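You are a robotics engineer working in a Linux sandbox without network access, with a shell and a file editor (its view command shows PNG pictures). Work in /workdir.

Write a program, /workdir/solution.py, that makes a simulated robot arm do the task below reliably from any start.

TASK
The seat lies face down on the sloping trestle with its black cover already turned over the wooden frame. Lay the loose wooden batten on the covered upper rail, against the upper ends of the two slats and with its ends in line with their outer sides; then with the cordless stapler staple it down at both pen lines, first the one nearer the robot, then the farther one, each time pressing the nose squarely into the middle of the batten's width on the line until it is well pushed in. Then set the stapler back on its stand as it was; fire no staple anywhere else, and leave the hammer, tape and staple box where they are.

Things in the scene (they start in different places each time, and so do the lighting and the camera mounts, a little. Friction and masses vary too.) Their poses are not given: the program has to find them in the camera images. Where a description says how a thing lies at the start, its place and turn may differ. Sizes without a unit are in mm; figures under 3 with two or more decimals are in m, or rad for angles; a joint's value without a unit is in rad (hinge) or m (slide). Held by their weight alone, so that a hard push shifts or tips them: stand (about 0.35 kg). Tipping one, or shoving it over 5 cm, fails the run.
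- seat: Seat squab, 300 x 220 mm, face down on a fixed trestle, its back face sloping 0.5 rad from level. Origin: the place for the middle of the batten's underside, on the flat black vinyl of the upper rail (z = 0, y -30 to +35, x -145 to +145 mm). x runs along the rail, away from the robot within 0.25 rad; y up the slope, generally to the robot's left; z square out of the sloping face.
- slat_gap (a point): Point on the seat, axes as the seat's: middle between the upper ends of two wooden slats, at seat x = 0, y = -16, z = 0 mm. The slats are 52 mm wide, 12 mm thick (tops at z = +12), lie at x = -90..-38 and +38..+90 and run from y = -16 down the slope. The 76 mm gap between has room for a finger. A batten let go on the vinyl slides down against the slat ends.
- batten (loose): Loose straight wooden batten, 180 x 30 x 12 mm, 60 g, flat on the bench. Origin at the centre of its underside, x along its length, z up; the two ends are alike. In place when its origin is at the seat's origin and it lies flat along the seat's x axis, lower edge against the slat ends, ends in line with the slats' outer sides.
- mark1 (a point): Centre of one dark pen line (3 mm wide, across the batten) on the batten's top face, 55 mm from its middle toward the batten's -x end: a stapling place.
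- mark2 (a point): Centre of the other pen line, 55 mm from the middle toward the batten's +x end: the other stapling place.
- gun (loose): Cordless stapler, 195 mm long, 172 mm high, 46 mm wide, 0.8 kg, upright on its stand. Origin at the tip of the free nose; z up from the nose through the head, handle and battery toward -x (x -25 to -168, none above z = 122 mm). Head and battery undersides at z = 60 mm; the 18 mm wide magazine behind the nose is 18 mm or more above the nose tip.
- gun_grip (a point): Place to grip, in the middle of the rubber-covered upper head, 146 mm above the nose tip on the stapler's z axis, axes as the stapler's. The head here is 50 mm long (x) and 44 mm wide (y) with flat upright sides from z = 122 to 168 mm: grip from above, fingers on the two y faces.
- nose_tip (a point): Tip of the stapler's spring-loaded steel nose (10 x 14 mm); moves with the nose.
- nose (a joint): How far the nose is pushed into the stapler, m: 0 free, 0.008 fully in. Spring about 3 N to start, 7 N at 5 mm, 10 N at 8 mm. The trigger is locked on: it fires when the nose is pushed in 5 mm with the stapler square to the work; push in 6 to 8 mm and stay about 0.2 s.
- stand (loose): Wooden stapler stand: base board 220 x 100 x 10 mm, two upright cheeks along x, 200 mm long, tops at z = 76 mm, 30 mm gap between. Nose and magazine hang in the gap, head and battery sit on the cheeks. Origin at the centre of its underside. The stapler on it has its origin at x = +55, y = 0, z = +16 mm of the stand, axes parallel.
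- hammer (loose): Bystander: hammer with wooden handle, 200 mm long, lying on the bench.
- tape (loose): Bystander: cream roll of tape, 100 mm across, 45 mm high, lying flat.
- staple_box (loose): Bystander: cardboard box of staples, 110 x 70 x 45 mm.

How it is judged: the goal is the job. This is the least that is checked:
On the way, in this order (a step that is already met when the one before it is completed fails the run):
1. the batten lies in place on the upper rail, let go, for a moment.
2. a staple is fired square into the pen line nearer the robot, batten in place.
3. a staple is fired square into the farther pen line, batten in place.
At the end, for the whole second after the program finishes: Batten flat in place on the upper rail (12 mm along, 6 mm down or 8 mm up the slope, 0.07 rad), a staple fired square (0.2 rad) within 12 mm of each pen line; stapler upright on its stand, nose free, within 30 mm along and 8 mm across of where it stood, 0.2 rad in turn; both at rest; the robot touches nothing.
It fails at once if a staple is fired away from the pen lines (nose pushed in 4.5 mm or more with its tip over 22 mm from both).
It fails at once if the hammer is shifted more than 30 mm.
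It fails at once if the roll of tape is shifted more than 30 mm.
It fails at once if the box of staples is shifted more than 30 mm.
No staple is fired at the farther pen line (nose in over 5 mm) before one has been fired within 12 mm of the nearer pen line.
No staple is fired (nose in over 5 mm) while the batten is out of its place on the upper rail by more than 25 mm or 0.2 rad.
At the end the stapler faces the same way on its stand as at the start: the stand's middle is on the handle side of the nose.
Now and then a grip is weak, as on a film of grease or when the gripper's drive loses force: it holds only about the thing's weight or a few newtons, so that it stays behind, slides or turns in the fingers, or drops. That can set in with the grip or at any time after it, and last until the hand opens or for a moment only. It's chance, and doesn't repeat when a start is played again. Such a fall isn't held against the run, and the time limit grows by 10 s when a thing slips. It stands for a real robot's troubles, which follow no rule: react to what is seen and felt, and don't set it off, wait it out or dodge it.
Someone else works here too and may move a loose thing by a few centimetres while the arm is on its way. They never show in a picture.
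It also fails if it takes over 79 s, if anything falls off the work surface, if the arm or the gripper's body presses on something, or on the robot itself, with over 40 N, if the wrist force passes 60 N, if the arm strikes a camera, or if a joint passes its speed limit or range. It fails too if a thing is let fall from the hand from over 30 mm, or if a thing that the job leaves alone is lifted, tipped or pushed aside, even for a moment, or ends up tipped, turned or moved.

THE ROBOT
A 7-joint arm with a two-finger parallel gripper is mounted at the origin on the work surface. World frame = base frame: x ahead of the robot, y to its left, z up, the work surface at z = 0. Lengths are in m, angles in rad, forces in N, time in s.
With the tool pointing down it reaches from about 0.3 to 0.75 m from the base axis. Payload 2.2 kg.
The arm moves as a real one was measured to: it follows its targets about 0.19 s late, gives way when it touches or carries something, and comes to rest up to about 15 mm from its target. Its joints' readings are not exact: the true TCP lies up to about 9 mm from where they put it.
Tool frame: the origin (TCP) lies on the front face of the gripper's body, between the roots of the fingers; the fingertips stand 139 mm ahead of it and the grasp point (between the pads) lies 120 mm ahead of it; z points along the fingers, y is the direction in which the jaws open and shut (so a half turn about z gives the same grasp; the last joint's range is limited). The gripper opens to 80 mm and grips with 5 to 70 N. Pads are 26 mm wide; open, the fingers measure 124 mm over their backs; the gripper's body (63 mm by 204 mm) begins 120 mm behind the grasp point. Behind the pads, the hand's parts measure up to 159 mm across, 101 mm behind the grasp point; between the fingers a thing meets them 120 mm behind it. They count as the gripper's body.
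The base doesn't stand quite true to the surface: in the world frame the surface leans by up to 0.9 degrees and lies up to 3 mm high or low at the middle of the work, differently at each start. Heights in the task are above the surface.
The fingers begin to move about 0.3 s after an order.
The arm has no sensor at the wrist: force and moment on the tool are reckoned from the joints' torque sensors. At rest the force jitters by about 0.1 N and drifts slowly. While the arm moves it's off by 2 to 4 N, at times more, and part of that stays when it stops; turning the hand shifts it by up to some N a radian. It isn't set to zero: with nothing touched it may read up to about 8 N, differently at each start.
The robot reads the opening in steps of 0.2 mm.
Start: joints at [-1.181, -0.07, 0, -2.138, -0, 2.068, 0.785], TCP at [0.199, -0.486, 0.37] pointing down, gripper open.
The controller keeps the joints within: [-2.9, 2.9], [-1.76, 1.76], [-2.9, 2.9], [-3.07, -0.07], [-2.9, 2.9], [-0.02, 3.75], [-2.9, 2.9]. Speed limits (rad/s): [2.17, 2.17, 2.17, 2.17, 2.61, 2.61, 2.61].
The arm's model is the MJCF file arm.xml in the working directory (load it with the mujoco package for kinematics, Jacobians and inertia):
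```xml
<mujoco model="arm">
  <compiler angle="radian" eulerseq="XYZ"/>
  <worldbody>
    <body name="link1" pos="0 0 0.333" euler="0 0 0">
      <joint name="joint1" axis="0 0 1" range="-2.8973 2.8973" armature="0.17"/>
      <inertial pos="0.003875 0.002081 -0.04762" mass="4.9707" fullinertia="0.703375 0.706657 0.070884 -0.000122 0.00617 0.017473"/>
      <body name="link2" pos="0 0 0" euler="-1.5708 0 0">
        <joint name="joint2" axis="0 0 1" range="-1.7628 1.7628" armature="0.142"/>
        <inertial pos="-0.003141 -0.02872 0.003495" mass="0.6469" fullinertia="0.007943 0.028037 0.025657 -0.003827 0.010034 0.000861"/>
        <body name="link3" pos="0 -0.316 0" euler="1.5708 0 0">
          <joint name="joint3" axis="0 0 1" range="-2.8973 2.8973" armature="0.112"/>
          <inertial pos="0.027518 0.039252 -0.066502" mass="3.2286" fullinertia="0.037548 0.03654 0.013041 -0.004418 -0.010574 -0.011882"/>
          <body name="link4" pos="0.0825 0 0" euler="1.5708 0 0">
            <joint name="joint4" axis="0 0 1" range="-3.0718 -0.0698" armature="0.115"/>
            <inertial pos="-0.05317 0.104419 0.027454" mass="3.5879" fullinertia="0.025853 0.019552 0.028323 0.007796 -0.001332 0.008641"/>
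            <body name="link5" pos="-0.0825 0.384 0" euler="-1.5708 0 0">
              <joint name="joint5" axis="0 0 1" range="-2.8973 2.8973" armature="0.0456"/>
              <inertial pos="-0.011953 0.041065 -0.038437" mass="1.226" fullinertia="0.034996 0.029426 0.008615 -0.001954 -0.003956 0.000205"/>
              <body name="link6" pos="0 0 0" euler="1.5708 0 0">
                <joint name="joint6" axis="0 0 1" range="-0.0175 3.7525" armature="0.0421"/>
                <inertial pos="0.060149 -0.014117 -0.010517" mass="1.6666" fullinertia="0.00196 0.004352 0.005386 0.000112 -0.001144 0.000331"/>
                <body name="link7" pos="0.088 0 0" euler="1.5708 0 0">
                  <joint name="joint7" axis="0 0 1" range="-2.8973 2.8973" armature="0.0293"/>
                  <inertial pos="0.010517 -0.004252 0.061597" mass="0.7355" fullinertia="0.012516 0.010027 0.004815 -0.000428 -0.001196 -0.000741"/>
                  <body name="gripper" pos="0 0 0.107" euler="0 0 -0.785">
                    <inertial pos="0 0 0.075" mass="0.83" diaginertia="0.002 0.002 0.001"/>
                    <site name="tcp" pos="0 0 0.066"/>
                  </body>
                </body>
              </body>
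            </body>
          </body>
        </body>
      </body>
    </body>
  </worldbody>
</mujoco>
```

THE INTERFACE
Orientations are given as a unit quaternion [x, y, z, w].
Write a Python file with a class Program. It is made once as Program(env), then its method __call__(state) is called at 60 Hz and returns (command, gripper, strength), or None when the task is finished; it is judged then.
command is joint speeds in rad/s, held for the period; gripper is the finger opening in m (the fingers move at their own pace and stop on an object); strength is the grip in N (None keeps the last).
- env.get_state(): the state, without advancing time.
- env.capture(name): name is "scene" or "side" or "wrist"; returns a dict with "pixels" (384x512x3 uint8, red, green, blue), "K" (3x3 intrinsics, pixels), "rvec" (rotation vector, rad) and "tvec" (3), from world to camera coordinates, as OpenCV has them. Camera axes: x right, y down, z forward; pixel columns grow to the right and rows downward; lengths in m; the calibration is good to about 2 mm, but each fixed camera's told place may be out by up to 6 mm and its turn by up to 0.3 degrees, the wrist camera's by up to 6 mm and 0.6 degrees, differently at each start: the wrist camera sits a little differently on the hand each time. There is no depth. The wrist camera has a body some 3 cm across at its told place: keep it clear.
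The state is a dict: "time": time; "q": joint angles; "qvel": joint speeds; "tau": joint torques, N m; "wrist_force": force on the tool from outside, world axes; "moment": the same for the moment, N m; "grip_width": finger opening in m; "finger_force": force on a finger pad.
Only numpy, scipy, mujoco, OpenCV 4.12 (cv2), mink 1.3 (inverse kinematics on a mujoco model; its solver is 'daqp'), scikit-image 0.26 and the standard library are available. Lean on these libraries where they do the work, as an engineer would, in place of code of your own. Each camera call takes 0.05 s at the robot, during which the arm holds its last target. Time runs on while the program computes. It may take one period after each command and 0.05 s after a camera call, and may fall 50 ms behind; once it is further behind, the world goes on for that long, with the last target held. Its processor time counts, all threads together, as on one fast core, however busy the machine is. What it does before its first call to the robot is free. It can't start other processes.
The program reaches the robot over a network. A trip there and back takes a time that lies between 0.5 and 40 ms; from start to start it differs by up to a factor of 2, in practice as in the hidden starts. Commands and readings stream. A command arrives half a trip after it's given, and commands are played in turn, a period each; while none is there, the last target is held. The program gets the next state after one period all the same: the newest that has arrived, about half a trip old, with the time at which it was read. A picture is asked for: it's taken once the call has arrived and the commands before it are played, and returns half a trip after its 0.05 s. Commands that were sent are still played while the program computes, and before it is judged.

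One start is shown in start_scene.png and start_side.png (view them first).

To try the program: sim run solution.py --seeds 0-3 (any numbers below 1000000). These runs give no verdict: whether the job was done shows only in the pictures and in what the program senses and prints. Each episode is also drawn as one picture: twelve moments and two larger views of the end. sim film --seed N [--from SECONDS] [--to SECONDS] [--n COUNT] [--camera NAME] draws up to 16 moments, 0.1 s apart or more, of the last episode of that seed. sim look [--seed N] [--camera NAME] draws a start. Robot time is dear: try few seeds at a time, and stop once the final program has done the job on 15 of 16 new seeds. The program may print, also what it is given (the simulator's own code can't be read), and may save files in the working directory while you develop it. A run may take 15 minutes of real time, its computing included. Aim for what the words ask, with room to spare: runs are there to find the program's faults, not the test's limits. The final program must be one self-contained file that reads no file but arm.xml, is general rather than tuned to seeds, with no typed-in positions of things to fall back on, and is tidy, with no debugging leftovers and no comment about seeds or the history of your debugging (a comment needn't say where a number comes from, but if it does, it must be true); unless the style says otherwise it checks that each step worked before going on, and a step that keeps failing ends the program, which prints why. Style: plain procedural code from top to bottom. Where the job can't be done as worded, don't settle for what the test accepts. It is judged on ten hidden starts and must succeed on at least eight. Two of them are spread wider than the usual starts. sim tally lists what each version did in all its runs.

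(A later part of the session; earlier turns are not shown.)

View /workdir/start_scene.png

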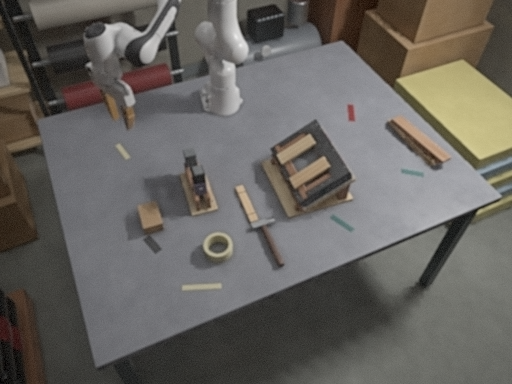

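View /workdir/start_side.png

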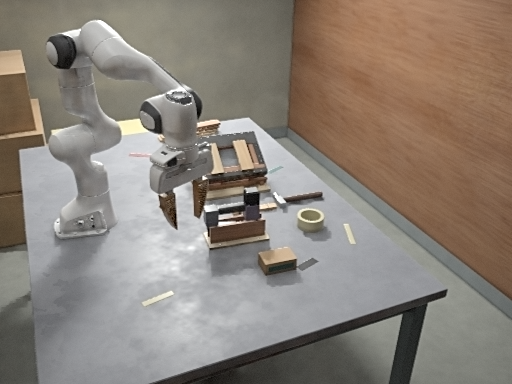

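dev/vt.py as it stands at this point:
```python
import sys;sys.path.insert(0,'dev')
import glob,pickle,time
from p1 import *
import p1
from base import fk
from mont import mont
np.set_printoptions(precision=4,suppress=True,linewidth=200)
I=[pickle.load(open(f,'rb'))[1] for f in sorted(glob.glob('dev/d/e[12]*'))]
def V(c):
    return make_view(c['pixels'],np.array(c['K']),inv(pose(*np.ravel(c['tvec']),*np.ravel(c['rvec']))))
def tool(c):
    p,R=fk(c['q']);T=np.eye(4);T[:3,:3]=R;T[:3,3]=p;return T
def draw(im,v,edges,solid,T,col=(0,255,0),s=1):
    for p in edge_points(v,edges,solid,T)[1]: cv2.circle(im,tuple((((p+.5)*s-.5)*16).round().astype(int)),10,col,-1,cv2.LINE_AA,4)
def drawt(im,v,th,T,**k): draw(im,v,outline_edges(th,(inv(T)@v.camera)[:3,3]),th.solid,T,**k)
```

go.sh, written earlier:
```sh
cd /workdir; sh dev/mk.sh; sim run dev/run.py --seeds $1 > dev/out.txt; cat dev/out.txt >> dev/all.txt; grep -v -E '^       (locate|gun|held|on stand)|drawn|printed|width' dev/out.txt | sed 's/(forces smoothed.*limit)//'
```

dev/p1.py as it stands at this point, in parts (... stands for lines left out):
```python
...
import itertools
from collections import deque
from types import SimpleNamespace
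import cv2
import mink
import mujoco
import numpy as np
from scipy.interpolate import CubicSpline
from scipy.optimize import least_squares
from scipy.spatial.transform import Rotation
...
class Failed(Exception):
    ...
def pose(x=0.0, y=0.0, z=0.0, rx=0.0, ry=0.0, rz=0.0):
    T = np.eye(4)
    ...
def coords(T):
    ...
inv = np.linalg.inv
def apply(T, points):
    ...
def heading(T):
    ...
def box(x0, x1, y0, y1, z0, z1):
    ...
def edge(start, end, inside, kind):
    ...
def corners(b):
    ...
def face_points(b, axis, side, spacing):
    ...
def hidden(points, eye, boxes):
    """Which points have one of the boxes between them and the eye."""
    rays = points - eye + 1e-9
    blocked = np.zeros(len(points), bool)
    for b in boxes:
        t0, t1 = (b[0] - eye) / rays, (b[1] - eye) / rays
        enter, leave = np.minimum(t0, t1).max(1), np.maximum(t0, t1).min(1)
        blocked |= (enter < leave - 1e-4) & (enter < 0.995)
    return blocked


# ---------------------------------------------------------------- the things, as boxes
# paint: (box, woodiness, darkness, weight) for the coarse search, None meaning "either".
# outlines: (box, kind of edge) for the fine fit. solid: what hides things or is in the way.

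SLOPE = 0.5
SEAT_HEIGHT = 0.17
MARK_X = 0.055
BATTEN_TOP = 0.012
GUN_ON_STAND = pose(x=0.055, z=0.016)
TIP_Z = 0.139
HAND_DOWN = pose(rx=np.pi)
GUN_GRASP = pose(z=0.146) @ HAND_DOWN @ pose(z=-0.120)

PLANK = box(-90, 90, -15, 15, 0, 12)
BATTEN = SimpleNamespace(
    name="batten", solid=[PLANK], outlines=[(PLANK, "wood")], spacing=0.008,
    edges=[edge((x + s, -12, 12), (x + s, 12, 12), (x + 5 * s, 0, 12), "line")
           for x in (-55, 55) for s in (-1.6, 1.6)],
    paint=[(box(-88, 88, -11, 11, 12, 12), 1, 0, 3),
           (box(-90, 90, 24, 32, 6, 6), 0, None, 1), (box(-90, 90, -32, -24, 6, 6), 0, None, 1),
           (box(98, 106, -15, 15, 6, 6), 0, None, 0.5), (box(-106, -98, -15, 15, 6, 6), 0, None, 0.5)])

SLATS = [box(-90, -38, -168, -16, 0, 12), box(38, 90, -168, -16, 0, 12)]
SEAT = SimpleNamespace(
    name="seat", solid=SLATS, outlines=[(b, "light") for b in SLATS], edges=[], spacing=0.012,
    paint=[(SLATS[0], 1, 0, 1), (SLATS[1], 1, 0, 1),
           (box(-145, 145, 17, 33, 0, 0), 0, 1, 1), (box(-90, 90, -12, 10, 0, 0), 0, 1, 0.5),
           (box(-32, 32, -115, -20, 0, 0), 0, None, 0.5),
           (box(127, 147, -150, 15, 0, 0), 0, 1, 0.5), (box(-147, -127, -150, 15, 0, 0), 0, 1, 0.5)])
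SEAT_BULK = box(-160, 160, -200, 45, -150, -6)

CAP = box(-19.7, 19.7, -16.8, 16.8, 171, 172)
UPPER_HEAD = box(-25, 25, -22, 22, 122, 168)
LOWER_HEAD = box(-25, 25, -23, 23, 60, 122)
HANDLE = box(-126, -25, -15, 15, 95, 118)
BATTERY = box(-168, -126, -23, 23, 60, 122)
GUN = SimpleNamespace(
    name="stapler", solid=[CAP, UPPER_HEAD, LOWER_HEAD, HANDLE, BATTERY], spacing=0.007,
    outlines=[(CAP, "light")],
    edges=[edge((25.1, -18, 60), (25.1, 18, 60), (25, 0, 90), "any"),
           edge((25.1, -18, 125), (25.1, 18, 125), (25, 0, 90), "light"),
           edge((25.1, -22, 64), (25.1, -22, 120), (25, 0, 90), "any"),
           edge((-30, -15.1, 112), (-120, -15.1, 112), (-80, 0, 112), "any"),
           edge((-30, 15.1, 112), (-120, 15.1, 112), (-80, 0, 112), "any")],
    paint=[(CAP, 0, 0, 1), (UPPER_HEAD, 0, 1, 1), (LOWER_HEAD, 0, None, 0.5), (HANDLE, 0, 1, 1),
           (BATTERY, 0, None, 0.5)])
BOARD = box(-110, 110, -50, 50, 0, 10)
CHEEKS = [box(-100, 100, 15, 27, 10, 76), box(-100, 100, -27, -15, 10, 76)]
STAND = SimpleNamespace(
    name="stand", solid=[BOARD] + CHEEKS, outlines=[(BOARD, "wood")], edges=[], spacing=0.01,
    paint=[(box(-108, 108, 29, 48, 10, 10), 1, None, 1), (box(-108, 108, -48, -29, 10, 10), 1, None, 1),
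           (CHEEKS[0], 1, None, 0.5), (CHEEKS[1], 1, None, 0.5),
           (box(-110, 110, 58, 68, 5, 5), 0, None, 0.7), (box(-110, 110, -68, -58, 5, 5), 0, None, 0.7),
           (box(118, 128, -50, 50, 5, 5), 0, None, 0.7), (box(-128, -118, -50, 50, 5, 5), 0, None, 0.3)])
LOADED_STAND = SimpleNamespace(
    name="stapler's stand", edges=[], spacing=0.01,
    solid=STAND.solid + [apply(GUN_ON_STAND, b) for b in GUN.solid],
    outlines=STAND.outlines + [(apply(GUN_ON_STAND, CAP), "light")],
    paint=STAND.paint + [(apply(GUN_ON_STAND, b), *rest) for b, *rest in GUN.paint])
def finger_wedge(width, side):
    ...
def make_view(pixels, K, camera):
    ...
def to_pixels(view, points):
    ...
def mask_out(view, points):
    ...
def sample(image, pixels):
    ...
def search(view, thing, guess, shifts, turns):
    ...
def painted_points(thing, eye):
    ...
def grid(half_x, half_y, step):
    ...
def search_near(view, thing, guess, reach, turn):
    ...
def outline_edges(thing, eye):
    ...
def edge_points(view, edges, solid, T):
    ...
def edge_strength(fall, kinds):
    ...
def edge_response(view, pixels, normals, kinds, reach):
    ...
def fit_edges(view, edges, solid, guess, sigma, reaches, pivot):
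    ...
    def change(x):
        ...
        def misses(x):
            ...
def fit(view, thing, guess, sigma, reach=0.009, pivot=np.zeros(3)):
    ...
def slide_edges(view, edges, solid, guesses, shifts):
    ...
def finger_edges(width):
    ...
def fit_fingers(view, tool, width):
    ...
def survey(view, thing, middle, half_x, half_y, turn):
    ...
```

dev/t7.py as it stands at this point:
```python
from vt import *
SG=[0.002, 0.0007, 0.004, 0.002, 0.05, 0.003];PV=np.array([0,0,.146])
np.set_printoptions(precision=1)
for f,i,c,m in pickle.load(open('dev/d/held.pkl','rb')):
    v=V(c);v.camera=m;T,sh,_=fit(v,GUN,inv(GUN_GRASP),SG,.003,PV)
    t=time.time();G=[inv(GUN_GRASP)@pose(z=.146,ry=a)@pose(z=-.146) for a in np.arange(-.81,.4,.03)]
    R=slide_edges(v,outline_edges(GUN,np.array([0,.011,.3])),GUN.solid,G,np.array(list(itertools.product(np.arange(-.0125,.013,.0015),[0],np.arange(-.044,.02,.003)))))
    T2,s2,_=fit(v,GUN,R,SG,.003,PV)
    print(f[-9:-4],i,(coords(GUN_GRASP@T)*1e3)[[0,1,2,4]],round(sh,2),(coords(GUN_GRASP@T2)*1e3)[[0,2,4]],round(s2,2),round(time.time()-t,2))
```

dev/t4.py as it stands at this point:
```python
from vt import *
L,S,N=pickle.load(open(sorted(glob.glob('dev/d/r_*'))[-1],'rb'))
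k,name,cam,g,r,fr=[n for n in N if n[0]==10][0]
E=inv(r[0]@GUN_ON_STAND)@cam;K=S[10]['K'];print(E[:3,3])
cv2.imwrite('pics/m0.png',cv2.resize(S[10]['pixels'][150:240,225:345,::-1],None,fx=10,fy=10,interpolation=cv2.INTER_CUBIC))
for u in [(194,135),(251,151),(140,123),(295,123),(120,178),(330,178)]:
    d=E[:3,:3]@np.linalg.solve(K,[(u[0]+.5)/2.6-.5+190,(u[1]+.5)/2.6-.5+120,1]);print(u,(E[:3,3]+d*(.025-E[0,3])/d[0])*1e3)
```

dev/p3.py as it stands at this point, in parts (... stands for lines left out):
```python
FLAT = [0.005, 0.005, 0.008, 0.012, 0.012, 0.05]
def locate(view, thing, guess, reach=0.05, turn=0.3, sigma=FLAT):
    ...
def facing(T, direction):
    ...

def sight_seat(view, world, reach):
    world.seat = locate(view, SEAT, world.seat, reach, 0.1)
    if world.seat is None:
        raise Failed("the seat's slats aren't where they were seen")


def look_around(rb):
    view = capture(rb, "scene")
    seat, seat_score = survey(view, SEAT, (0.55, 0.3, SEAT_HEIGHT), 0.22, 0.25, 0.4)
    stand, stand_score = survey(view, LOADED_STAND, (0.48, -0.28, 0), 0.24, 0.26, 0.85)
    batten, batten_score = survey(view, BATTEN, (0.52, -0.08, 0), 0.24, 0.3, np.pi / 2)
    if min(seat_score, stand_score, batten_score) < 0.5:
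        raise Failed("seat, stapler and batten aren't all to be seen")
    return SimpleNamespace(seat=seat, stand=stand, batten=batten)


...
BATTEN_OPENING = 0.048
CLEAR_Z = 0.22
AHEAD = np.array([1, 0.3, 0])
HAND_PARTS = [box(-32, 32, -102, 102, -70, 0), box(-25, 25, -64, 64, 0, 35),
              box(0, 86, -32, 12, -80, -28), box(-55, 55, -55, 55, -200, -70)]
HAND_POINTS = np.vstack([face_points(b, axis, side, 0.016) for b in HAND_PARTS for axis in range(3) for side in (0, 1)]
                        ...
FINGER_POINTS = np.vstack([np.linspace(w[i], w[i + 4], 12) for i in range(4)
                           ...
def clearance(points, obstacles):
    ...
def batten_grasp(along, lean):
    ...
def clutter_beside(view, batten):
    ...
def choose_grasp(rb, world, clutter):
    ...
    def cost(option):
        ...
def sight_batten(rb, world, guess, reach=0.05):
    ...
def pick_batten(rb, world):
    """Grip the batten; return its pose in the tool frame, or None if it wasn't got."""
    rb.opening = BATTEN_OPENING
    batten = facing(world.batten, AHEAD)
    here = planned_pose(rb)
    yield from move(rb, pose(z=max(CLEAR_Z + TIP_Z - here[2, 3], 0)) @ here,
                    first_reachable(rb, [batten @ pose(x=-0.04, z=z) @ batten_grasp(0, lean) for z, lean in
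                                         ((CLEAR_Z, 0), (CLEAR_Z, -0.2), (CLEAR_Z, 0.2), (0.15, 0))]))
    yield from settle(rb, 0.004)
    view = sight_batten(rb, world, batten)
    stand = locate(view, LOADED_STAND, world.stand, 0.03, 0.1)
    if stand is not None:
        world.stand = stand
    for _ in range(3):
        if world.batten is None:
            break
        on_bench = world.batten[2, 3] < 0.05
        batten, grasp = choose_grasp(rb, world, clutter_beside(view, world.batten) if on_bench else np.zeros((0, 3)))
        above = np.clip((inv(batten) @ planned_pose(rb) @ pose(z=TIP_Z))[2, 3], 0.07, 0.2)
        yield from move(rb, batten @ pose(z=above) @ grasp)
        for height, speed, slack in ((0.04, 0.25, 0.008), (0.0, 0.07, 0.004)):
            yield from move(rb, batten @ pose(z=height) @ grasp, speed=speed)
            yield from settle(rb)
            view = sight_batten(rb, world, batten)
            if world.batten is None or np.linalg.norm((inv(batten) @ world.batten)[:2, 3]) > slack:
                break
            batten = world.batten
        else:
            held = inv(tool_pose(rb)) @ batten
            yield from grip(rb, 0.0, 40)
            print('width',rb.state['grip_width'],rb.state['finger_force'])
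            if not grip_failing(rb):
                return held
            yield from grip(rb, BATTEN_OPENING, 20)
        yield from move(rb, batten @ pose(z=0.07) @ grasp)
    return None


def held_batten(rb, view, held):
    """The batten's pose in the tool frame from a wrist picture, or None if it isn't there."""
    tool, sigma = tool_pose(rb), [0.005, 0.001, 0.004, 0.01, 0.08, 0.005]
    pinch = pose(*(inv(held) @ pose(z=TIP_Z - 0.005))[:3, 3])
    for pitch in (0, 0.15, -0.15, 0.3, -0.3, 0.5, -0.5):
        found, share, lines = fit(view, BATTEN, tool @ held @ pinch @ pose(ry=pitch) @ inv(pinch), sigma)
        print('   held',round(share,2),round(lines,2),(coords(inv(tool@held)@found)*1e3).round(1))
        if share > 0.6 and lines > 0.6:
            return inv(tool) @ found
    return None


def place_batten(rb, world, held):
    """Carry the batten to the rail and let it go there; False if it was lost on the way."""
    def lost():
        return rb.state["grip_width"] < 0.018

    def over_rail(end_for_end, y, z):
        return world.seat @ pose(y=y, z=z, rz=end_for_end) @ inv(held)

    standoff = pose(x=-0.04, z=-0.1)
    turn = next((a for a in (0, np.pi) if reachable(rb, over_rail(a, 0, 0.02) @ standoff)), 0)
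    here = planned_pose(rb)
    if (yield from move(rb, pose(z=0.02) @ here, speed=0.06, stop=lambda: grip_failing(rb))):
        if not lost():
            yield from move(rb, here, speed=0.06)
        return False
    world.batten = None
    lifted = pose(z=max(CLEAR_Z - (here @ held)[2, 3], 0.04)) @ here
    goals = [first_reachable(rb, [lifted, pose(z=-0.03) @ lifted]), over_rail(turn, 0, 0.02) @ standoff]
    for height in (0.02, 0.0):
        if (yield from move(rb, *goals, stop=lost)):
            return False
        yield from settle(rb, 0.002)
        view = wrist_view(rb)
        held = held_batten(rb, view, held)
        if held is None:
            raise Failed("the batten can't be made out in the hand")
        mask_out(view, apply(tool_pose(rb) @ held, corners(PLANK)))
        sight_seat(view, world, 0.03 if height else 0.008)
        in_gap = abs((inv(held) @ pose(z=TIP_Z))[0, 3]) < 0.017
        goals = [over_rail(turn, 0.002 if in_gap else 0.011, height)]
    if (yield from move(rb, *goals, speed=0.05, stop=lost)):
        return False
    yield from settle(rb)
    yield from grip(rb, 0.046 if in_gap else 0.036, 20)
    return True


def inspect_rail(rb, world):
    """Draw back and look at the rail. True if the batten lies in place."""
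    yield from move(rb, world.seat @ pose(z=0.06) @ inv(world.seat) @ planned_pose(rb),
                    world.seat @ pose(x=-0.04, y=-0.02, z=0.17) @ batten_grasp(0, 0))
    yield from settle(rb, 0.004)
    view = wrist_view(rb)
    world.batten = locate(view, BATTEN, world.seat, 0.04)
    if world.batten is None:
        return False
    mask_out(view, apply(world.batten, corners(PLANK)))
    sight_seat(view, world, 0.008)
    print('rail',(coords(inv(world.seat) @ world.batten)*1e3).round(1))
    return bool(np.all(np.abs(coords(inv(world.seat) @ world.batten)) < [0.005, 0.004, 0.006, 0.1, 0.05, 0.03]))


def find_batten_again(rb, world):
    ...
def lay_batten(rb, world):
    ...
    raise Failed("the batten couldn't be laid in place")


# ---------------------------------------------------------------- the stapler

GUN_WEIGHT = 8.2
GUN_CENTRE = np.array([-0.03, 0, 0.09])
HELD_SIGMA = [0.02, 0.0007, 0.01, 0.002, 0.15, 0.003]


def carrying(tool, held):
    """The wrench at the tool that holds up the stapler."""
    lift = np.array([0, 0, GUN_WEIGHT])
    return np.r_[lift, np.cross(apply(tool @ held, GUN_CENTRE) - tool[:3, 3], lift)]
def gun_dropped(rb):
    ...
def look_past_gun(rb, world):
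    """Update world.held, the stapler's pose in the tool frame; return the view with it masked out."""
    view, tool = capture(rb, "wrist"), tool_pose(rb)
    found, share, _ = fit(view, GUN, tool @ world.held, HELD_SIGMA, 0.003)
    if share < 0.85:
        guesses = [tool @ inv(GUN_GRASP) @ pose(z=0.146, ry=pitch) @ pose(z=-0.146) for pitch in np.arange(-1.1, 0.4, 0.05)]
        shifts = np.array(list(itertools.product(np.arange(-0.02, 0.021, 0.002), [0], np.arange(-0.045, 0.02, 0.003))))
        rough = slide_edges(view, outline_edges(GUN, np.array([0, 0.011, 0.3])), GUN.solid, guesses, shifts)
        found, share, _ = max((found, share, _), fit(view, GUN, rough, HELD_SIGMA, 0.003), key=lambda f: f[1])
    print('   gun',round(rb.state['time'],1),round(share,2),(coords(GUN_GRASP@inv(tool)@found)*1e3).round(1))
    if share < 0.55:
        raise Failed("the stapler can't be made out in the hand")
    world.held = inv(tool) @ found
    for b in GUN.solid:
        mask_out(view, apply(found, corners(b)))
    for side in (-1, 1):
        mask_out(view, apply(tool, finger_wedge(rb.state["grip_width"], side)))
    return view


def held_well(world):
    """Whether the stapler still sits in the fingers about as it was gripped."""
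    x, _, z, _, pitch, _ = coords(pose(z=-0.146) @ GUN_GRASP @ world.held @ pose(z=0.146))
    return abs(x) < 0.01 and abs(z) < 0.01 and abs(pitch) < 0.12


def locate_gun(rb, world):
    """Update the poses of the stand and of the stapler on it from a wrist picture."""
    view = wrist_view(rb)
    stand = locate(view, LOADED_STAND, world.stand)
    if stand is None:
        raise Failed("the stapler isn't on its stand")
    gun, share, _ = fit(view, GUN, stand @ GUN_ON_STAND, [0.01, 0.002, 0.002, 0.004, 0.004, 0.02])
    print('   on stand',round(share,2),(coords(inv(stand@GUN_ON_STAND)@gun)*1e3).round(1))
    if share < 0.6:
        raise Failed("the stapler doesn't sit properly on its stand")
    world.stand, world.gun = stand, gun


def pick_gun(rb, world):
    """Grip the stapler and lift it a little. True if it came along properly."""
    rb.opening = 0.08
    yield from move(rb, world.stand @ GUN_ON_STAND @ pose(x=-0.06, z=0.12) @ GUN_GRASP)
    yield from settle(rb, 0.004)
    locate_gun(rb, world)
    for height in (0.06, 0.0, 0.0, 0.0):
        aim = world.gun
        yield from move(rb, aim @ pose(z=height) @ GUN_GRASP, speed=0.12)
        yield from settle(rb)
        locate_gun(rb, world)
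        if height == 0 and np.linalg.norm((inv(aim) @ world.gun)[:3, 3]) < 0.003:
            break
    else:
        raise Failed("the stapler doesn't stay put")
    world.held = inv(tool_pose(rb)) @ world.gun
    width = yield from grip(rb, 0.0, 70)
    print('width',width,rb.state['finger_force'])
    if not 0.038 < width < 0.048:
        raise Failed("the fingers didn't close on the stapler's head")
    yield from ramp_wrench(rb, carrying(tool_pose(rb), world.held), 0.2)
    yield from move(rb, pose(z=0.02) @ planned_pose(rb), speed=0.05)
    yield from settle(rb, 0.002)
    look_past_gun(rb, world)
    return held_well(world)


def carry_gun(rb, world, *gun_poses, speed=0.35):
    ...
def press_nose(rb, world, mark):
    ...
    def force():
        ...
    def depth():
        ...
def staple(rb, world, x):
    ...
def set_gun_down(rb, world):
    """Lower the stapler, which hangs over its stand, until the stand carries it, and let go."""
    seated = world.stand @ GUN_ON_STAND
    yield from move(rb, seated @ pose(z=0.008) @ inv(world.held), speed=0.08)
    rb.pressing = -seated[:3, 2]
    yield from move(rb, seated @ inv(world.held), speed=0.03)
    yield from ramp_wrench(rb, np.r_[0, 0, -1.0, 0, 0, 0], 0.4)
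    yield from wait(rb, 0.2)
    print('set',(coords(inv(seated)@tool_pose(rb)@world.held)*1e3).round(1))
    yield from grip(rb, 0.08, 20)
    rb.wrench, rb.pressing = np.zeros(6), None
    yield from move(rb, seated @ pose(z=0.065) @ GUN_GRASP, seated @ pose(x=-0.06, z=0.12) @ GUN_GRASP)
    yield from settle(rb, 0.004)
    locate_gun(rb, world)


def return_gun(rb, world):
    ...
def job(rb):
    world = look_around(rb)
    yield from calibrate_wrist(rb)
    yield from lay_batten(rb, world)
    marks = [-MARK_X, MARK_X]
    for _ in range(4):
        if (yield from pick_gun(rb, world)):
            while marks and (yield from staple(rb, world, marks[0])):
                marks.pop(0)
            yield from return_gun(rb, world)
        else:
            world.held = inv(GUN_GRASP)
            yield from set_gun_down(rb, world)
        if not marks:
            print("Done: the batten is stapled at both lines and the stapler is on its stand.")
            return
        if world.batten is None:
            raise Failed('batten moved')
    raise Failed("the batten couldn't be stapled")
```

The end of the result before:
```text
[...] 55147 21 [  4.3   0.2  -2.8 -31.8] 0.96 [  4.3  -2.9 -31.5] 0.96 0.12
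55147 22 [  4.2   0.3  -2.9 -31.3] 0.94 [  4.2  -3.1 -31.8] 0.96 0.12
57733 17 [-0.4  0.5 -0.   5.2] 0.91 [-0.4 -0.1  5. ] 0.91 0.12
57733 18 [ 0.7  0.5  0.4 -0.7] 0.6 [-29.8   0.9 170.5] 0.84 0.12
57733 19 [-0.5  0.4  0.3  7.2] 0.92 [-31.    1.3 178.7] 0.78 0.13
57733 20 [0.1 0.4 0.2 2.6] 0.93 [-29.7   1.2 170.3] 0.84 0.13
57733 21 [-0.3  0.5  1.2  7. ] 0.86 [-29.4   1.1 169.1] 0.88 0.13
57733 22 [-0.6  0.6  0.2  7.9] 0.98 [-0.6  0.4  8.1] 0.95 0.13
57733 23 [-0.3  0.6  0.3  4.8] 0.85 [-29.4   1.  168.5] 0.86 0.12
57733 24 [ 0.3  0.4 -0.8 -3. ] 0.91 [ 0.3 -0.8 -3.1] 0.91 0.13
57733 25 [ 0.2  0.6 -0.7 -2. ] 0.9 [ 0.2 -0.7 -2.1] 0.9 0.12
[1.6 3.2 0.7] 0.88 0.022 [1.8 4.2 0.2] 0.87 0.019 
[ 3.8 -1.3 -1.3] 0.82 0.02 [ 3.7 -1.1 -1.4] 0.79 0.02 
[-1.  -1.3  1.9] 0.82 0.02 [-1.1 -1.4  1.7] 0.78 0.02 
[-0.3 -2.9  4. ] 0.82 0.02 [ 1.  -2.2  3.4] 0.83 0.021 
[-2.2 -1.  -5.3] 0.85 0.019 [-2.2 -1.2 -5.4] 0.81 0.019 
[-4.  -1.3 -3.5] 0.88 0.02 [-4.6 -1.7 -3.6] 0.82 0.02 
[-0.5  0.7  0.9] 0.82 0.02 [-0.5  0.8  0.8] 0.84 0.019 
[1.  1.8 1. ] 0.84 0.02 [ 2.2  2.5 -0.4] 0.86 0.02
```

```bash
cd /workdir; python - <<'E'
def rep(s,a,b):
    assert a in s,a
    return s.replace(a,b)
s=open('dev/p1.py').read()
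i=s.index('    outlines=[(CAP, "light")],\n    edges=');j=s.index('           edge((25.1, -22, 64)')
s=s[:i]+'''    outlines=[],
    edges=[edge((19.7, -14, 172), (19.7, 14, 172), (0, 0, 172), "key"),
           edge((-19.7, -14, 172), (-19.7, 14, 172), (0, 0, 172), "key"),
           edge((-17, -16.8, 172), (17, -16.8, 172), (0, 0, 172), "light"),
           edge((-17, 16.8, 172), (17, 16.8, 172), (0, 0, 172), "light"),
           edge((25.1, -18, 125), (25.1, 18, 125), (25, 0, 90), "key"),
           edge((25.1, -18, 60), (25.1, 18, 60), (25, 0, 90), "any"),
'''+s[j:]
s=s.replace('"line"','"key"')
open('dev/p1.py','w').write(s)
E
sed -i 's/T,sh,_=/T,sh,k1=/; s/T2,s2,_=/T2,s2,k2=/; s/round(sh,2)/round(sh,2),round(k1,2)/; s/round(s2,2)/round(s2,2),round(k2,2)/; s/-.81,.4,.03/-.81,.1,.03/' dev/t7.py; python dev/t7.py
python - <<'E'
import sys;sys.path.insert(0,'dev')
from vt import *
A=[]
for f,i,c,m in pickle.load(open('dev/d/held.pkl','rb')):
    if (f[-9:-4],i) not in [('57733',18),('57733',21),('57733',23)]: continue
    v=V(c);v.camera=m;T,*_=fit(v,GUN,inv(GUN_GRASP),[0.002, 0.0007, 0.004, 0.002, 0.05, 0.003],.003,np.array([0,0,.146]))
    im=cv2.resize(c['pixels'],None,fx=3,fy=3,interpolation=cv2.INTER_CUBIC);drawt(im,v,GUN,T,s=3);A.append(im[450:,600:1150])
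mont(A,'pics/m0.png',3)
E
```

View /workdir/pics/m0.png

```text
14662 11 [0.5 0.8 0.7 0.5] 0.94 1.0 [0.5 0.7 0.4] 0.93 1.0 0.11
14662 12 [ 0.6  0.7  0.6 -0.7] 0.94 1.0 [ 0.6  0.6 -0.8] 0.94 1.0 0.11
14662 14 [0.2 0.4 2.1 7.4] 0.96 0.96 [0.3 2.1 7.4] 0.96 0.96 0.11
14662 16 [0.1 0.5 1.9 7.1] 0.98 1.0 [0.1 1.9 7.2] 0.98 1.0 0.13
14662 17 [0.3 0.5 1.8 5.2] 0.97 1.0 [0.3 1.8 5.3] 0.97 1.0 0.14
14662 19 [0.5 0.7 1.2 1.6] 0.93 1.0 [0.5 1.3 1.7] 0.93 1.0 0.13
14662 20 [ 1.   0.7  1.3 -1.2] 0.92 1.0 [ 1.   1.4 -1.1] 0.92 1.0 0.13
14662 22 [0.9 0.5 2.2 3.4] 0.84 0.95 [1.2 2.2 2.4] 0.88 0.95 0.14
14662 23 [ 0.6  0.6  0.6 -0.2] 0.93 1.0 [ 0.6  0.5 -0.3] 0.93 1.0 0.14
14662 24 [ 0.7  0.6  0.5 -1.3] 0.94 1.0 [ 0.7  0.4 -1.3] 0.94 1.0 0.12
83242 11 [-0.2  0.6 -0.6 -0.8] 0.97 1.0 [-0.2 -0.7 -0.9] 0.97 1.0 0.11
83242 12 [ 1.4  0.5 -0.2 -9.1] 0.93 0.93 [ 1.4 -0.2 -9.3] 0.94 0.94 0.11
83242 13 [-0.2  0.5 -0.5 -0.2] 1.0 1.0 [-0.2 -0.5 -0.3] 1.0 1.0 0.1
83242 14 [-0.   0.6 -0.5 -1.6] 0.97 1.0 [-0.  -0.5 -1.7] 0.97 1.0 0.11
83242 15 [-0.1  0.5 -0.5 -1. ] 0.99 1.0 [-0.1 -0.5 -1.1] 0.99 1.0 0.11
83242 16 [-0.3  0.8 -0.5  0.1] 1.0 1.0 [-0.3 -0.5  0. ] 1.0 1.0 0.13
83242 17 [-0.1  0.8 -0.5 -1.5] 0.96 1.0 [-0.1 -0.5 -1.6] 0.96 1.0 0.12
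83242 18 [-0.3  0.6 -0.7 -0.2] 0.94 1.0 [-0.3 -0.8 -0.3] 0.94 1.0 0.11
83242 19 [-0.2  0.7 -0.8 -1.1] 0.96 1.0 [-0.2 -0.8 -1.2] 0.96 1.0 0.11
84187 11 [-0.8  0.4  0.   4.5] 0.95 0.99 [-0.8 -0.1  4.3] 0.95 1.0 0.11
84187 12 [-1.2  0.3  0.4  8.7] 0.94 0.96 [-1.2  0.3  8.6] 0.95 0.97 0.12
84187 13 [-2.   0.2  0.6 14. ] 0.9 0.99 [-2.   0.6 14. ] 0.9 0.99 0.13
84187 14 [-1.9  0.2  0.7 13.1] 0.87 0.99 [-1.9  0.7 13.2] 0.87 0.99 0.14
84187 15 [-1.1  0.3  0.5  8.3] 0.97 0.98 [-1.1  0.4  8.2] 0.97 0.98 0.13
84187 16 [-1.2  0.1  0.4  8.4] 0.97 0.99 [-1.1  0.5  8. ] 0.98 0.99 0.12
84187 17 [-1.1  0.2  0.5  8.2] 0.97 0.98 [-1.2  0.5  9.1] 0.97 0.98 0.12
84187 18 [-0.6  0.3  0.1  3.8] 0.97 0.98 [-0.6 -0.   3.6] 0.98 0.99 0.14
84187 19 [-0.7  0.3  0.   4.2] 0.96 0.99 [-0.7 -0.1  4. ] 0.96 0.99 0.14
92838 8 [0.1 0.7 0.2 5.5] 0.87 0.83 [0.1 0.2 5.4] 0.87 0.83 0.13
92838 9 [ 1.1  0.6 -0.  -2.1] 0.84 0.75 [ 1.1 -0.  -2.2] 0.84 0.75 0.13
92838 10 [ 1.1  0.6 -0.2 -2.5] 0.84 0.73 [ 1.1 -0.2 -2.5] 0.85 0.73 0.14
92838 11 [ 0.9  0.6 -0.3 -1.8] 0.85 0.74 [ 0.9 -0.3 -1.8] 0.85 0.74 0.13
92838 12 [ 1.   0.6 -0.7 -4.4] 0.91 0.88 [ 1.  -0.7 -4.4] 0.93 0.91 0.12
92838 13 [ 1.2  0.6 -0.7 -5.3] 0.88 0.83 [ 1.2 -0.7 -5.3] 0.88 0.83 0.13
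92838 14 [-7.4  0.5 -1.3 43.3] 0.65 0.54 [  26.7   -0.6 -180.4] 0.75 0.65 0.14
92838 15 [-7.4  0.5 -1.3 43.4] 0.63 0.53 [  26.4   -0.7 -178.8] 0.81 0.78 0.12
47039 11 [-0.3  0.7 -0.2  5.9] 0.87 0.78 [-0.3 -0.2  6.1] 0.87 0.78 0.12
47039 12 [ 0.7  0.5 -0.8 -3.9] 0.91 0.91 [ 0.7 -0.9 -4. ] 0.9 0.9 0.13
47039 13 [-0.   0.6 -1.1  0. ] 0.98 1.0 [-0.  -1.2 -0.1] 0.97 0.99 0.14
47039 14 [ 0.1  0.6 -0.3  2.6] 0.95 0.95 [ 0.1 -0.4  2.5] 0.96 0.96 0.12
47039 15 [ 0.   0.5 -0.7  1.3] 0.98 0.99 [ 0.  -0.8  1.3] 0.98 1.0 0.12
47039 16 [-0.3  0.6 -0.4  5. ] 0.94 0.93 [-0.3 -0.5  4.9] 0.94 0.93 0.13
47039 17 [-0.4  0.6  0.   6.7] 0.93 0.95 [-0.4 -0.   6.6] 0.93 0.95 0.13
47039 18 [ 0.   0.6 -1.   0.6] 0.92 0.95 [ 0.  -1.   0.5] 0.92 0.95 0.14
47039 19 [-0.   0.7 -1.1  0.6] 0.95 0.98 [-0.  -1.1  0.6] 0.95 0.98 0.13
55147 14 [-0.5  0.4 -0.8  1.9] 0.98 1.0 [-0.5 -0.9  1.8] 0.98 1.0 0.13
55147 15 [  3.9   0.3  -2.  -25.3] 0.92 0.84 [  3.9  -2.  -25.5] 0.92 0.84 0.12
55147 16 [  3.8   0.3  -2.1 -25.3] 0.93 0.85 [  3.9  -2.1 -25.3] 0.93 0.85 0.13
55147 17 [  4.    0.2  -1.9 -26.2] 0.93 0.86 [  4.   -1.9 -26.5] 0.94 0.89 0.13
55147 18 [  4.    0.3  -2.  -25.7] 0.86 0.7 [  4.   -2.  -25.9] 0.86 0.7 0.12
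55147 19 [  3.9   0.2  -2.1 -25.5] 1.0 0.99 [  3.9  -2.1 -25.7] 1.0 0.99 0.12
55147 20 [  4.1   0.2  -1.9 -26.4] 0.99 0.98 [  4.1  -1.9 -26.6] 0.99 0.98 0.12
55147 21 [  4.1   0.2  -2.5 -29.1] 0.95 0.99 [  4.1  -2.6 -29.3] 0.96 0.99 0.11
55147 22 [  4.1   0.3  -2.7 -29.2] 0.95 0.94 [  4.   -2.9 -29.5] 0.95 0.93 0.11
57733 17 [-0.2  0.5 -0.2  3.4] 0.88 0.75 [-0.2 -0.3  2.9] 0.87 0.74 0.12
57733 18 [0.  0.4 0.3 3.6] 0.64 0.54 [ 2.8  1.1 -8.7] 0.67 0.42 0.14
57733 19 [-0.6  0.4  0.4  8.8] 0.89 0.78 [-0.6  0.3  8.7] 0.86 0.72 0.12
57733 20 [-0.1  0.4  0.4  4.6] 0.9 0.81 [-0.1  0.5  5.1] 0.79 0.57 0.13
57733 21 [-0.5  0.5  0.4  8.1] 0.95 0.9 [ 0.7  2.2 -0.9] 0.8 0.61 0.14
57733 22 [-0.8  0.6  0.3 10.1] 0.96 0.93 [-0.8  0.5 10.3] 0.98 0.97 0.14
57733 23 [-0.7  0.6  0.4  8.3] 0.8 0.81 [-0.5  0.6  7.6] 0.77 0.69 0.13
57733 24 [ 0.1  0.5 -0.6 -0.5] 0.95 0.99 [ 0.  -0.6 -0.1] 0.92 0.94 0.11
57733 25 [ 0.1  0.6 -0.5 -0.6] 0.94 0.98 [ 0.1 -0.6 -0.5] 0.91 0.92 0.11
```

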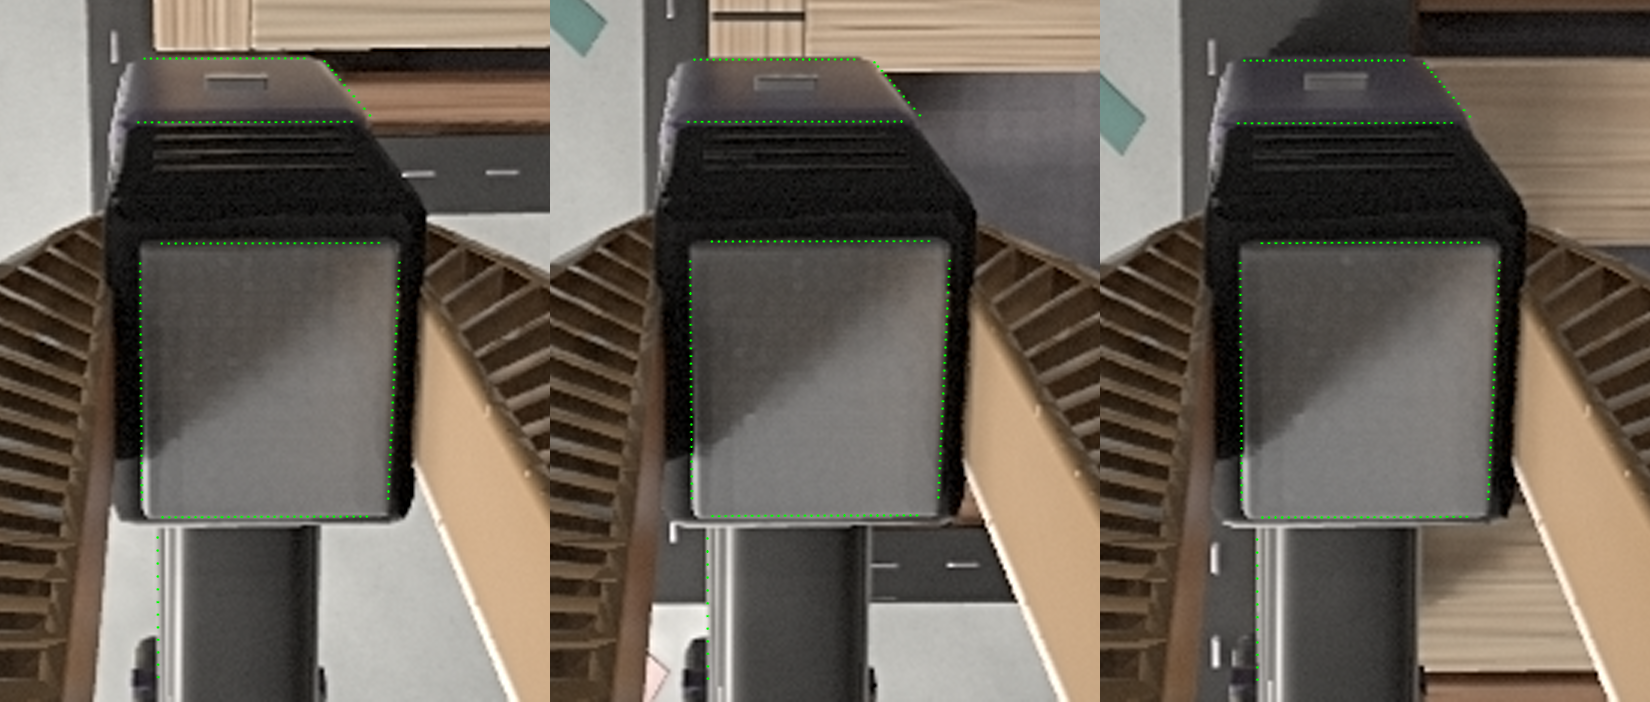

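```bash
cd /workdir; python - <<'E'
def rep(s,a,b):
    assert a in s,a
    return s.replace(a,b)
s=open('dev/p1.py').read()
s=rep(s,"edge((19.7, -14, 172), (19.7, 14, 172)","edge((19.7, -14, 170), (19.7, 14, 170)")
s=rep(s,"edge((25.1, -22, 64), (25.1, -22, 120)","edge((25.1, -21.3, 64), (25.1, -21.3, 120)")
s=rep(s,"GUN_GRASP = pose(z=0.146) @","GUN_GRIP = np.array([0, 0, 0.146])\nGUN_GRASP = pose(*GUN_GRIP) @")
open('dev/p1.py','w').write(s)
s=open('dev/p3.py').read()
s=rep(s,"HELD_SIGMA = [0.02, 0.0007, 0.01, 0.002, 0.15, 0.003]","HELD_SIGMA = [0.002, 0.0007, 0.004, 0.002, 0.05, 0.003]")
i=s.index("    found, share, _ = fit(view, GUN, tool @ world.held");j=s.index("    world.held = inv(tool) @ found")
s=s[:i]+'''    found, share, _ = fit(view, GUN, tool @ world.held, HELD_SIGMA, 0.003, GUN_GRIP)
    if share < 0.85 or abs(coords(inv(tool @ world.held) @ found)[4]) > 0.02:
        guesses = [tool @ inv(GUN_GRASP) @ pose(*GUN_GRIP, ry=pitch) @ pose(*-GUN_GRIP)
                   for pitch in np.arange(-0.81, 0.1, 0.03)]
        shifts = np.array(list(itertools.product(np.arange(-8, 9) * 0.0015, [0], np.arange(-15, 7) * 0.003)))
        rough = slide_edges(view, GUN.edges, GUN.solid, guesses, shifts)
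        slipped, slipped_share, _ = fit(view, GUN, rough, HELD_SIGMA, 0.003, GUN_GRIP)
        print('   gun alt',round(share,2),round(slipped_share,2))
        if slipped_share > share + 0.06:
            found, share = slipped, slipped_share
    print('   gun',round(rb.state['time'],1),round(share,2),(coords(GUN_GRASP@inv(tool)@found)*1e3).round(1))
    world.held_seen = share > 0.55
'''+s[j:]
s=rep(s,'''coords(pose(z=-0.146) @ GUN_GRASP @ world.held @ pose(z=0.146))
    return abs(x) < 0.01 and abs(z) < 0.01 and abs(pitch) < 0.12''','''coords(pose(*-GUN_GRIP) @ GUN_GRASP @ world.held @ pose(*GUN_GRIP))
    return world.held_seen and abs(x) < 0.005 and abs(z) < 0.008 and -0.07 < pitch < 0.04''')
s=rep(s,'''    stand = locate(view, LOADED_STAND, world.stand, 0.03, 0.1)
    if stand is not None:
        world.stand = stand
''','')
s=rep(s,'''def look_around(rb):
    view = capture(rb, "scene")''','''def view_rail(rb, world, *vias):
    yield from move(rb, *vias, world.seat @ pose(x=-0.045, y=-0.015, z=0.34 - 0.139) @ HAND_DOWN @ pose(z=-TIP_Z))
    yield from settle(rb, 0.003)
    return wrist_view(rb)


def look_around(rb):
    """Find seat, stapler and batten from afar, then measure the first two with the wrist camera."""
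    view = capture(rb, "scene")'''.replace("0.34 - 0.139","0.19"))
s=rep(s,'''    return SimpleNamespace(seat=seat, stand=stand, batten=batten)
''','''    world = SimpleNamespace(seat=seat, stand=stand, batten=batten, gun=None, held=None, held_seen=False)
    yield from calibrate_wrist(rb)
    yield from view_stand(rb, world)
    sight_seat((yield from view_rail(rb, world)), world, 0.03)
    return world
''')
s=rep(s,'''    world = look_around(rb)
    yield from calibrate_wrist(rb)
''','''    world = yield from look_around(rb)
''')
i=s.index("def locate_gun");j=s.index("def pick_gun")
lg=s[i:j];s=s[:i]+s[j:]
s=rep(s,"def view_rail",lg+'''def view_stand(rb, world, *vias):
    yield from move(rb, *vias, world.stand @ GUN_ON_STAND @ pose(x=-0.06, z=0.12) @ GUN_GRASP)
    yield from settle(rb, 0.003)
    locate_gun(rb, world)


def view_rail''')
s=rep(s,'''    yield from move(rb, world.stand @ GUN_ON_STAND @ pose(x=-0.06, z=0.12) @ GUN_GRASP)
    yield from settle(rb, 0.004)
    locate_gun(rb, world)
''','''    yield from view_stand(rb, world)
''')
s=rep(s,'''    yield from move(rb, seated @ pose(z=0.065) @ GUN_GRASP, seated @ pose(x=-0.06, z=0.12) @ GUN_GRASP)
    yield from settle(rb, 0.004)
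    locate_gun(rb, world)
''','''    yield from view_stand(rb, world, pose(z=0.065) @ planned_pose(rb))
''')
i=s.index("    yield from move(rb, world.seat @ pose(z=0.06) @ inv");j=s.index("    world.batten = locate(view, BATTEN, world.seat, 0.04)")
s=s[:i]+"    view = yield from view_rail(rb, world, pose(*0.06 * world.seat[:3, 2]) @ planned_pose(rb))\n"+s[j:]
i=s.index("    def over_rail");j=s.index("    yield from grip(rb, 0.046")
s=s[:i]+'''    def over_rail(end_for_end, z):
        return world.seat @ pose(y=0.002 if in_gap else 0.011, z=z, rz=end_for_end) @ inv(held)

    in_gap = abs((inv(held) @ pose(z=TIP_Z))[0, 3]) < 0.017
    turn = next((a for a in (0, np.pi) if reachable(rb, over_rail(a, 0.07))), 0)
    here = planned_pose(rb)
    if (yield from move(rb, pose(z=0.02) @ here, speed=0.06, stop=lambda: grip_failing(rb))):
        if not lost():
            yield from move(rb, here, speed=0.06)
        return False
    world.batten = None
    lifted = pose(z=max(CLEAR_Z - (here @ held)[2, 3], 0.04)) @ here
    lifted = first_reachable(rb, [lifted, pose(z=-0.03) @ lifted])
    if (yield from move(rb, lifted, over_rail(turn, 0.07), over_rail(turn, 0.025), stop=lost)):
        return False
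    yield from settle(rb)
    held = held_batten(rb, wrist_view(rb), held)
    if held is None:
        raise Failed("the batten can't be made out in the hand")
    if (yield from move(rb, over_rail(turn, 0.015), over_rail(turn, 0.0), speed=0.04, stop=lost)):
        return False
    yield from settle(rb, 0.0015, 0.4)
'''+s[j:]
s=rep(s,"    pinch = pose(*(inv(held) @ pose(z=TIP_Z - 0.005))[:3, 3])\n","    pinch = (inv(held) @ pose(z=TIP_Z - 0.005))[:3, 3]\n")
s=rep(s,"tool @ held @ pinch @ pose(ry=pitch) @ inv(pinch), sigma)","tool @ held @ pose(*pinch, ry=pitch) @ pose(*-pinch), sigma, pivot=pinch)")
open('dev/p3.py','w').write(s)
E
sed -i 's/(locate|gun|held|on stand)/(locate|held|on stand|gun alt|gun [0-9.]+ (0.[89]|1.0)[0-9]* \\[ *-?[012]\\.)/' dev/go.sh; sh dev/go.sh 6,8,10,11,12,13 || true
```

```text
seed 6: ran (45.43 s, 0.79 s of it while the program computed)
  peaks : {'wrist_N': 12.51, 'joint_speed': 0.57}
       grasp 0 0.072 0 0.59 15 0.36
       grasp 0 0.055 0.15 0.84 15 0.57
       grasp 0 0.072 0.15 1 15 0.66
    rail [ 1.7 -1.1 -0.3 -4.   5.  -0.6]
    press 17.3 [ 2.1 -0.  15.3] [ 0.6 -0.4 -9.  -0.3 -1.7 -3.2]
    press 16.6 [ 0.9 -0.3 14.6] [ 0.1 -0.6 -8.9 -0.4 -0.2 -2.7]
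    set [-0.1 -0.   1.2 -0.1  0.1 -0.8]
    Done: the batten is stapled at both lines and the stapler is on its stand.
    dev/d/r_1799230076631.pkl
seed 8: ran (46.09 s, 0.97 s of it while the program computed)
  peaks : {'wrist_N': 12.19, 'joint_speed': 0.64}; upsets: ['batten was moved 16 mm at 7.3 s']
       grasp 0 0 0 1 3 0.0
       grasp 0 0 0 1 97 0.0
    rail [ 0.5 -0.8 -0.6 -1.7  6.6 -1.5]
       gun 26.2 0.73 [  4.    0.6   1.1   1.4 -20.1   2.1]
    press 13.8 [ 0.8 -0.4 15.9] [ 0.6 -0.  -7.8  0.1 -0.7 -0.9]
    press 13.1 [ 1.2  1.6 14.9] [ 0.4  0.1 -6.3  0.2 -0.7 -0.5]
    set [-0.5  0.1  0.4  0.1  0.8 -0.4]
    Done: the batten is stapled at both lines and the stapler is on its stand.
    dev/d/r_1799230077648.pkl
seed 10: ran (45.25 s, 1.32 s of it while the program computed)
  peaks : {'wrist_N': 13.14, 'joint_speed': 0.65}
       grasp 0 0 0 1 0 0.0
    rail [ 1.1 -1.2  0.2 -3.7  3.  -1.7]
       gun 24.6 0.68 [  6.    0.6   0.9   0.8 -37.6   0.8]
       gun 25.6 0.81 [  3.6   0.6   1.4   1.1 -22.6   1.3]
       gun 28.4 0.78 [  5.6   0.7   1.3   1.1 -36.5   2.2]
    press 13.3 [ 1.7 -0.8 14.7] [  1.3  -0.6  -7.4  -1.2 -12.    0.4]
       gun 30.2 0.77 [  5.1   0.6   1.3   0.6 -32.7   2.5]
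       gun 31.3 0.8 [  5.    0.7   1.4   1.2 -31.3   2.6]
       gun 34.1 0.91 [  6.2   0.9   1.7   2.  -37.9   2.5]
    press 13.5 [ 1.4 -1.4 14.3] [ 0.5 -0.8 -7.1 -0.6 -5.  -0.5]
       gun 37.3 0.96 [  8.1   0.9  -0.9   2.2 -59.5   2.3]
       gun 38.4 0.93 [ 3.000e+01  2.000e-01 -5.000e-01 -6.000e-01 -2.064e+02 -1.000e-01]
       gun 39.3 0.95 [  30.5    0.3   -0.5   -0.6 -209.8   -0.3]
    set [-0.9  0.1  0.   0.5  1.4  0.3]
    Done: the batten is stapled at both lines and the stapler is on its stand.
    dev/d/r_1799230083771.pkl
seed 11: ran (50.62 s, 0.84 s of it while the program computed)
  peaks : {'wrist_N': 11.88, 'joint_speed': 0.6}
       grasp 0 0 0 1 60 0.0
    rail [ 1.4 -0.2  0.4 -1.7  3.7 -0. ]
       gun 20.8 0.95 [ 13.7   0.4  -1.    0.5 -97.3   1.5]
    set [-0.6  0.1  2.4  0.8  1.1  0.1]
    press 15.6 [ 0.5  3.  14.4] [ 0.1  0.4 -8.9  1.2  0.7 -0.5]
    press 13.8 [ 1.4 -0.9 14.8] [ 0.  -0.3 -7.  -0.3 -1.9 -0.5]
    set [-0.9 -0.3  0.  -0.2  1.6 -0.1]
    Done: the batten is stapled at both lines and the stapler is on its stand.
    dev/d/r_1799230088121.pkl
seed 12: ran (46.68 s, 0.63 s of it while the program computed)
  peaks : {'wrist_N': 12.16, 'joint_speed': 0.49}
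       grasp 0 0 0 1 32 0.0
    rail [ 1.  -0.5  1.5 -2.5 -5.3  2.9]
    press 16.6 [ 0.7  0.8 14.4] [ 0.3  0.6 -9.5  1.3  1.4 -0.8]
    press 15.6 [ 0.7  0.1 15.3] [ 0.7 -0.3 -9.9 -0.2 -1.3  0.6]
    set [ 0.  -0.4  1.6 -0.9 -0.3 -0.6]
    Done: the batten is stapled at both lines and the stapler is on its stand.
    dev/d/r_1799230125948.pkl
seed 13: ran (42.82 s, 0.71 s of it while the program computed)
  peaks : {'wrist_N': 11.8, 'joint_speed': 0.64}; upsets: ['batten was moved 32 mm at 5.2 s']
       grasp 0 0 0 1 0 0.0
    rail [ 1.4 -0.6  1.5 -2.9 -6.  -0.5]
    press 14.2 [ 3.9  1.4 15. ] [ 0.  -0.6 -8.5 -1.4 -0.5 -0.1]
    press 15.2 [ 3.1 -0.1 14.8] [ 0.8 -0.9 -9.8 -1.5 -2.1 -1. ]
    set [ 0.1 -0.5  1.4 -1.2 -0.1 -0.7]
    Done: the batten is stapled at both lines and the stapler is on its stand.
    dev/d/r_1799230123477.pkl
6 run
```

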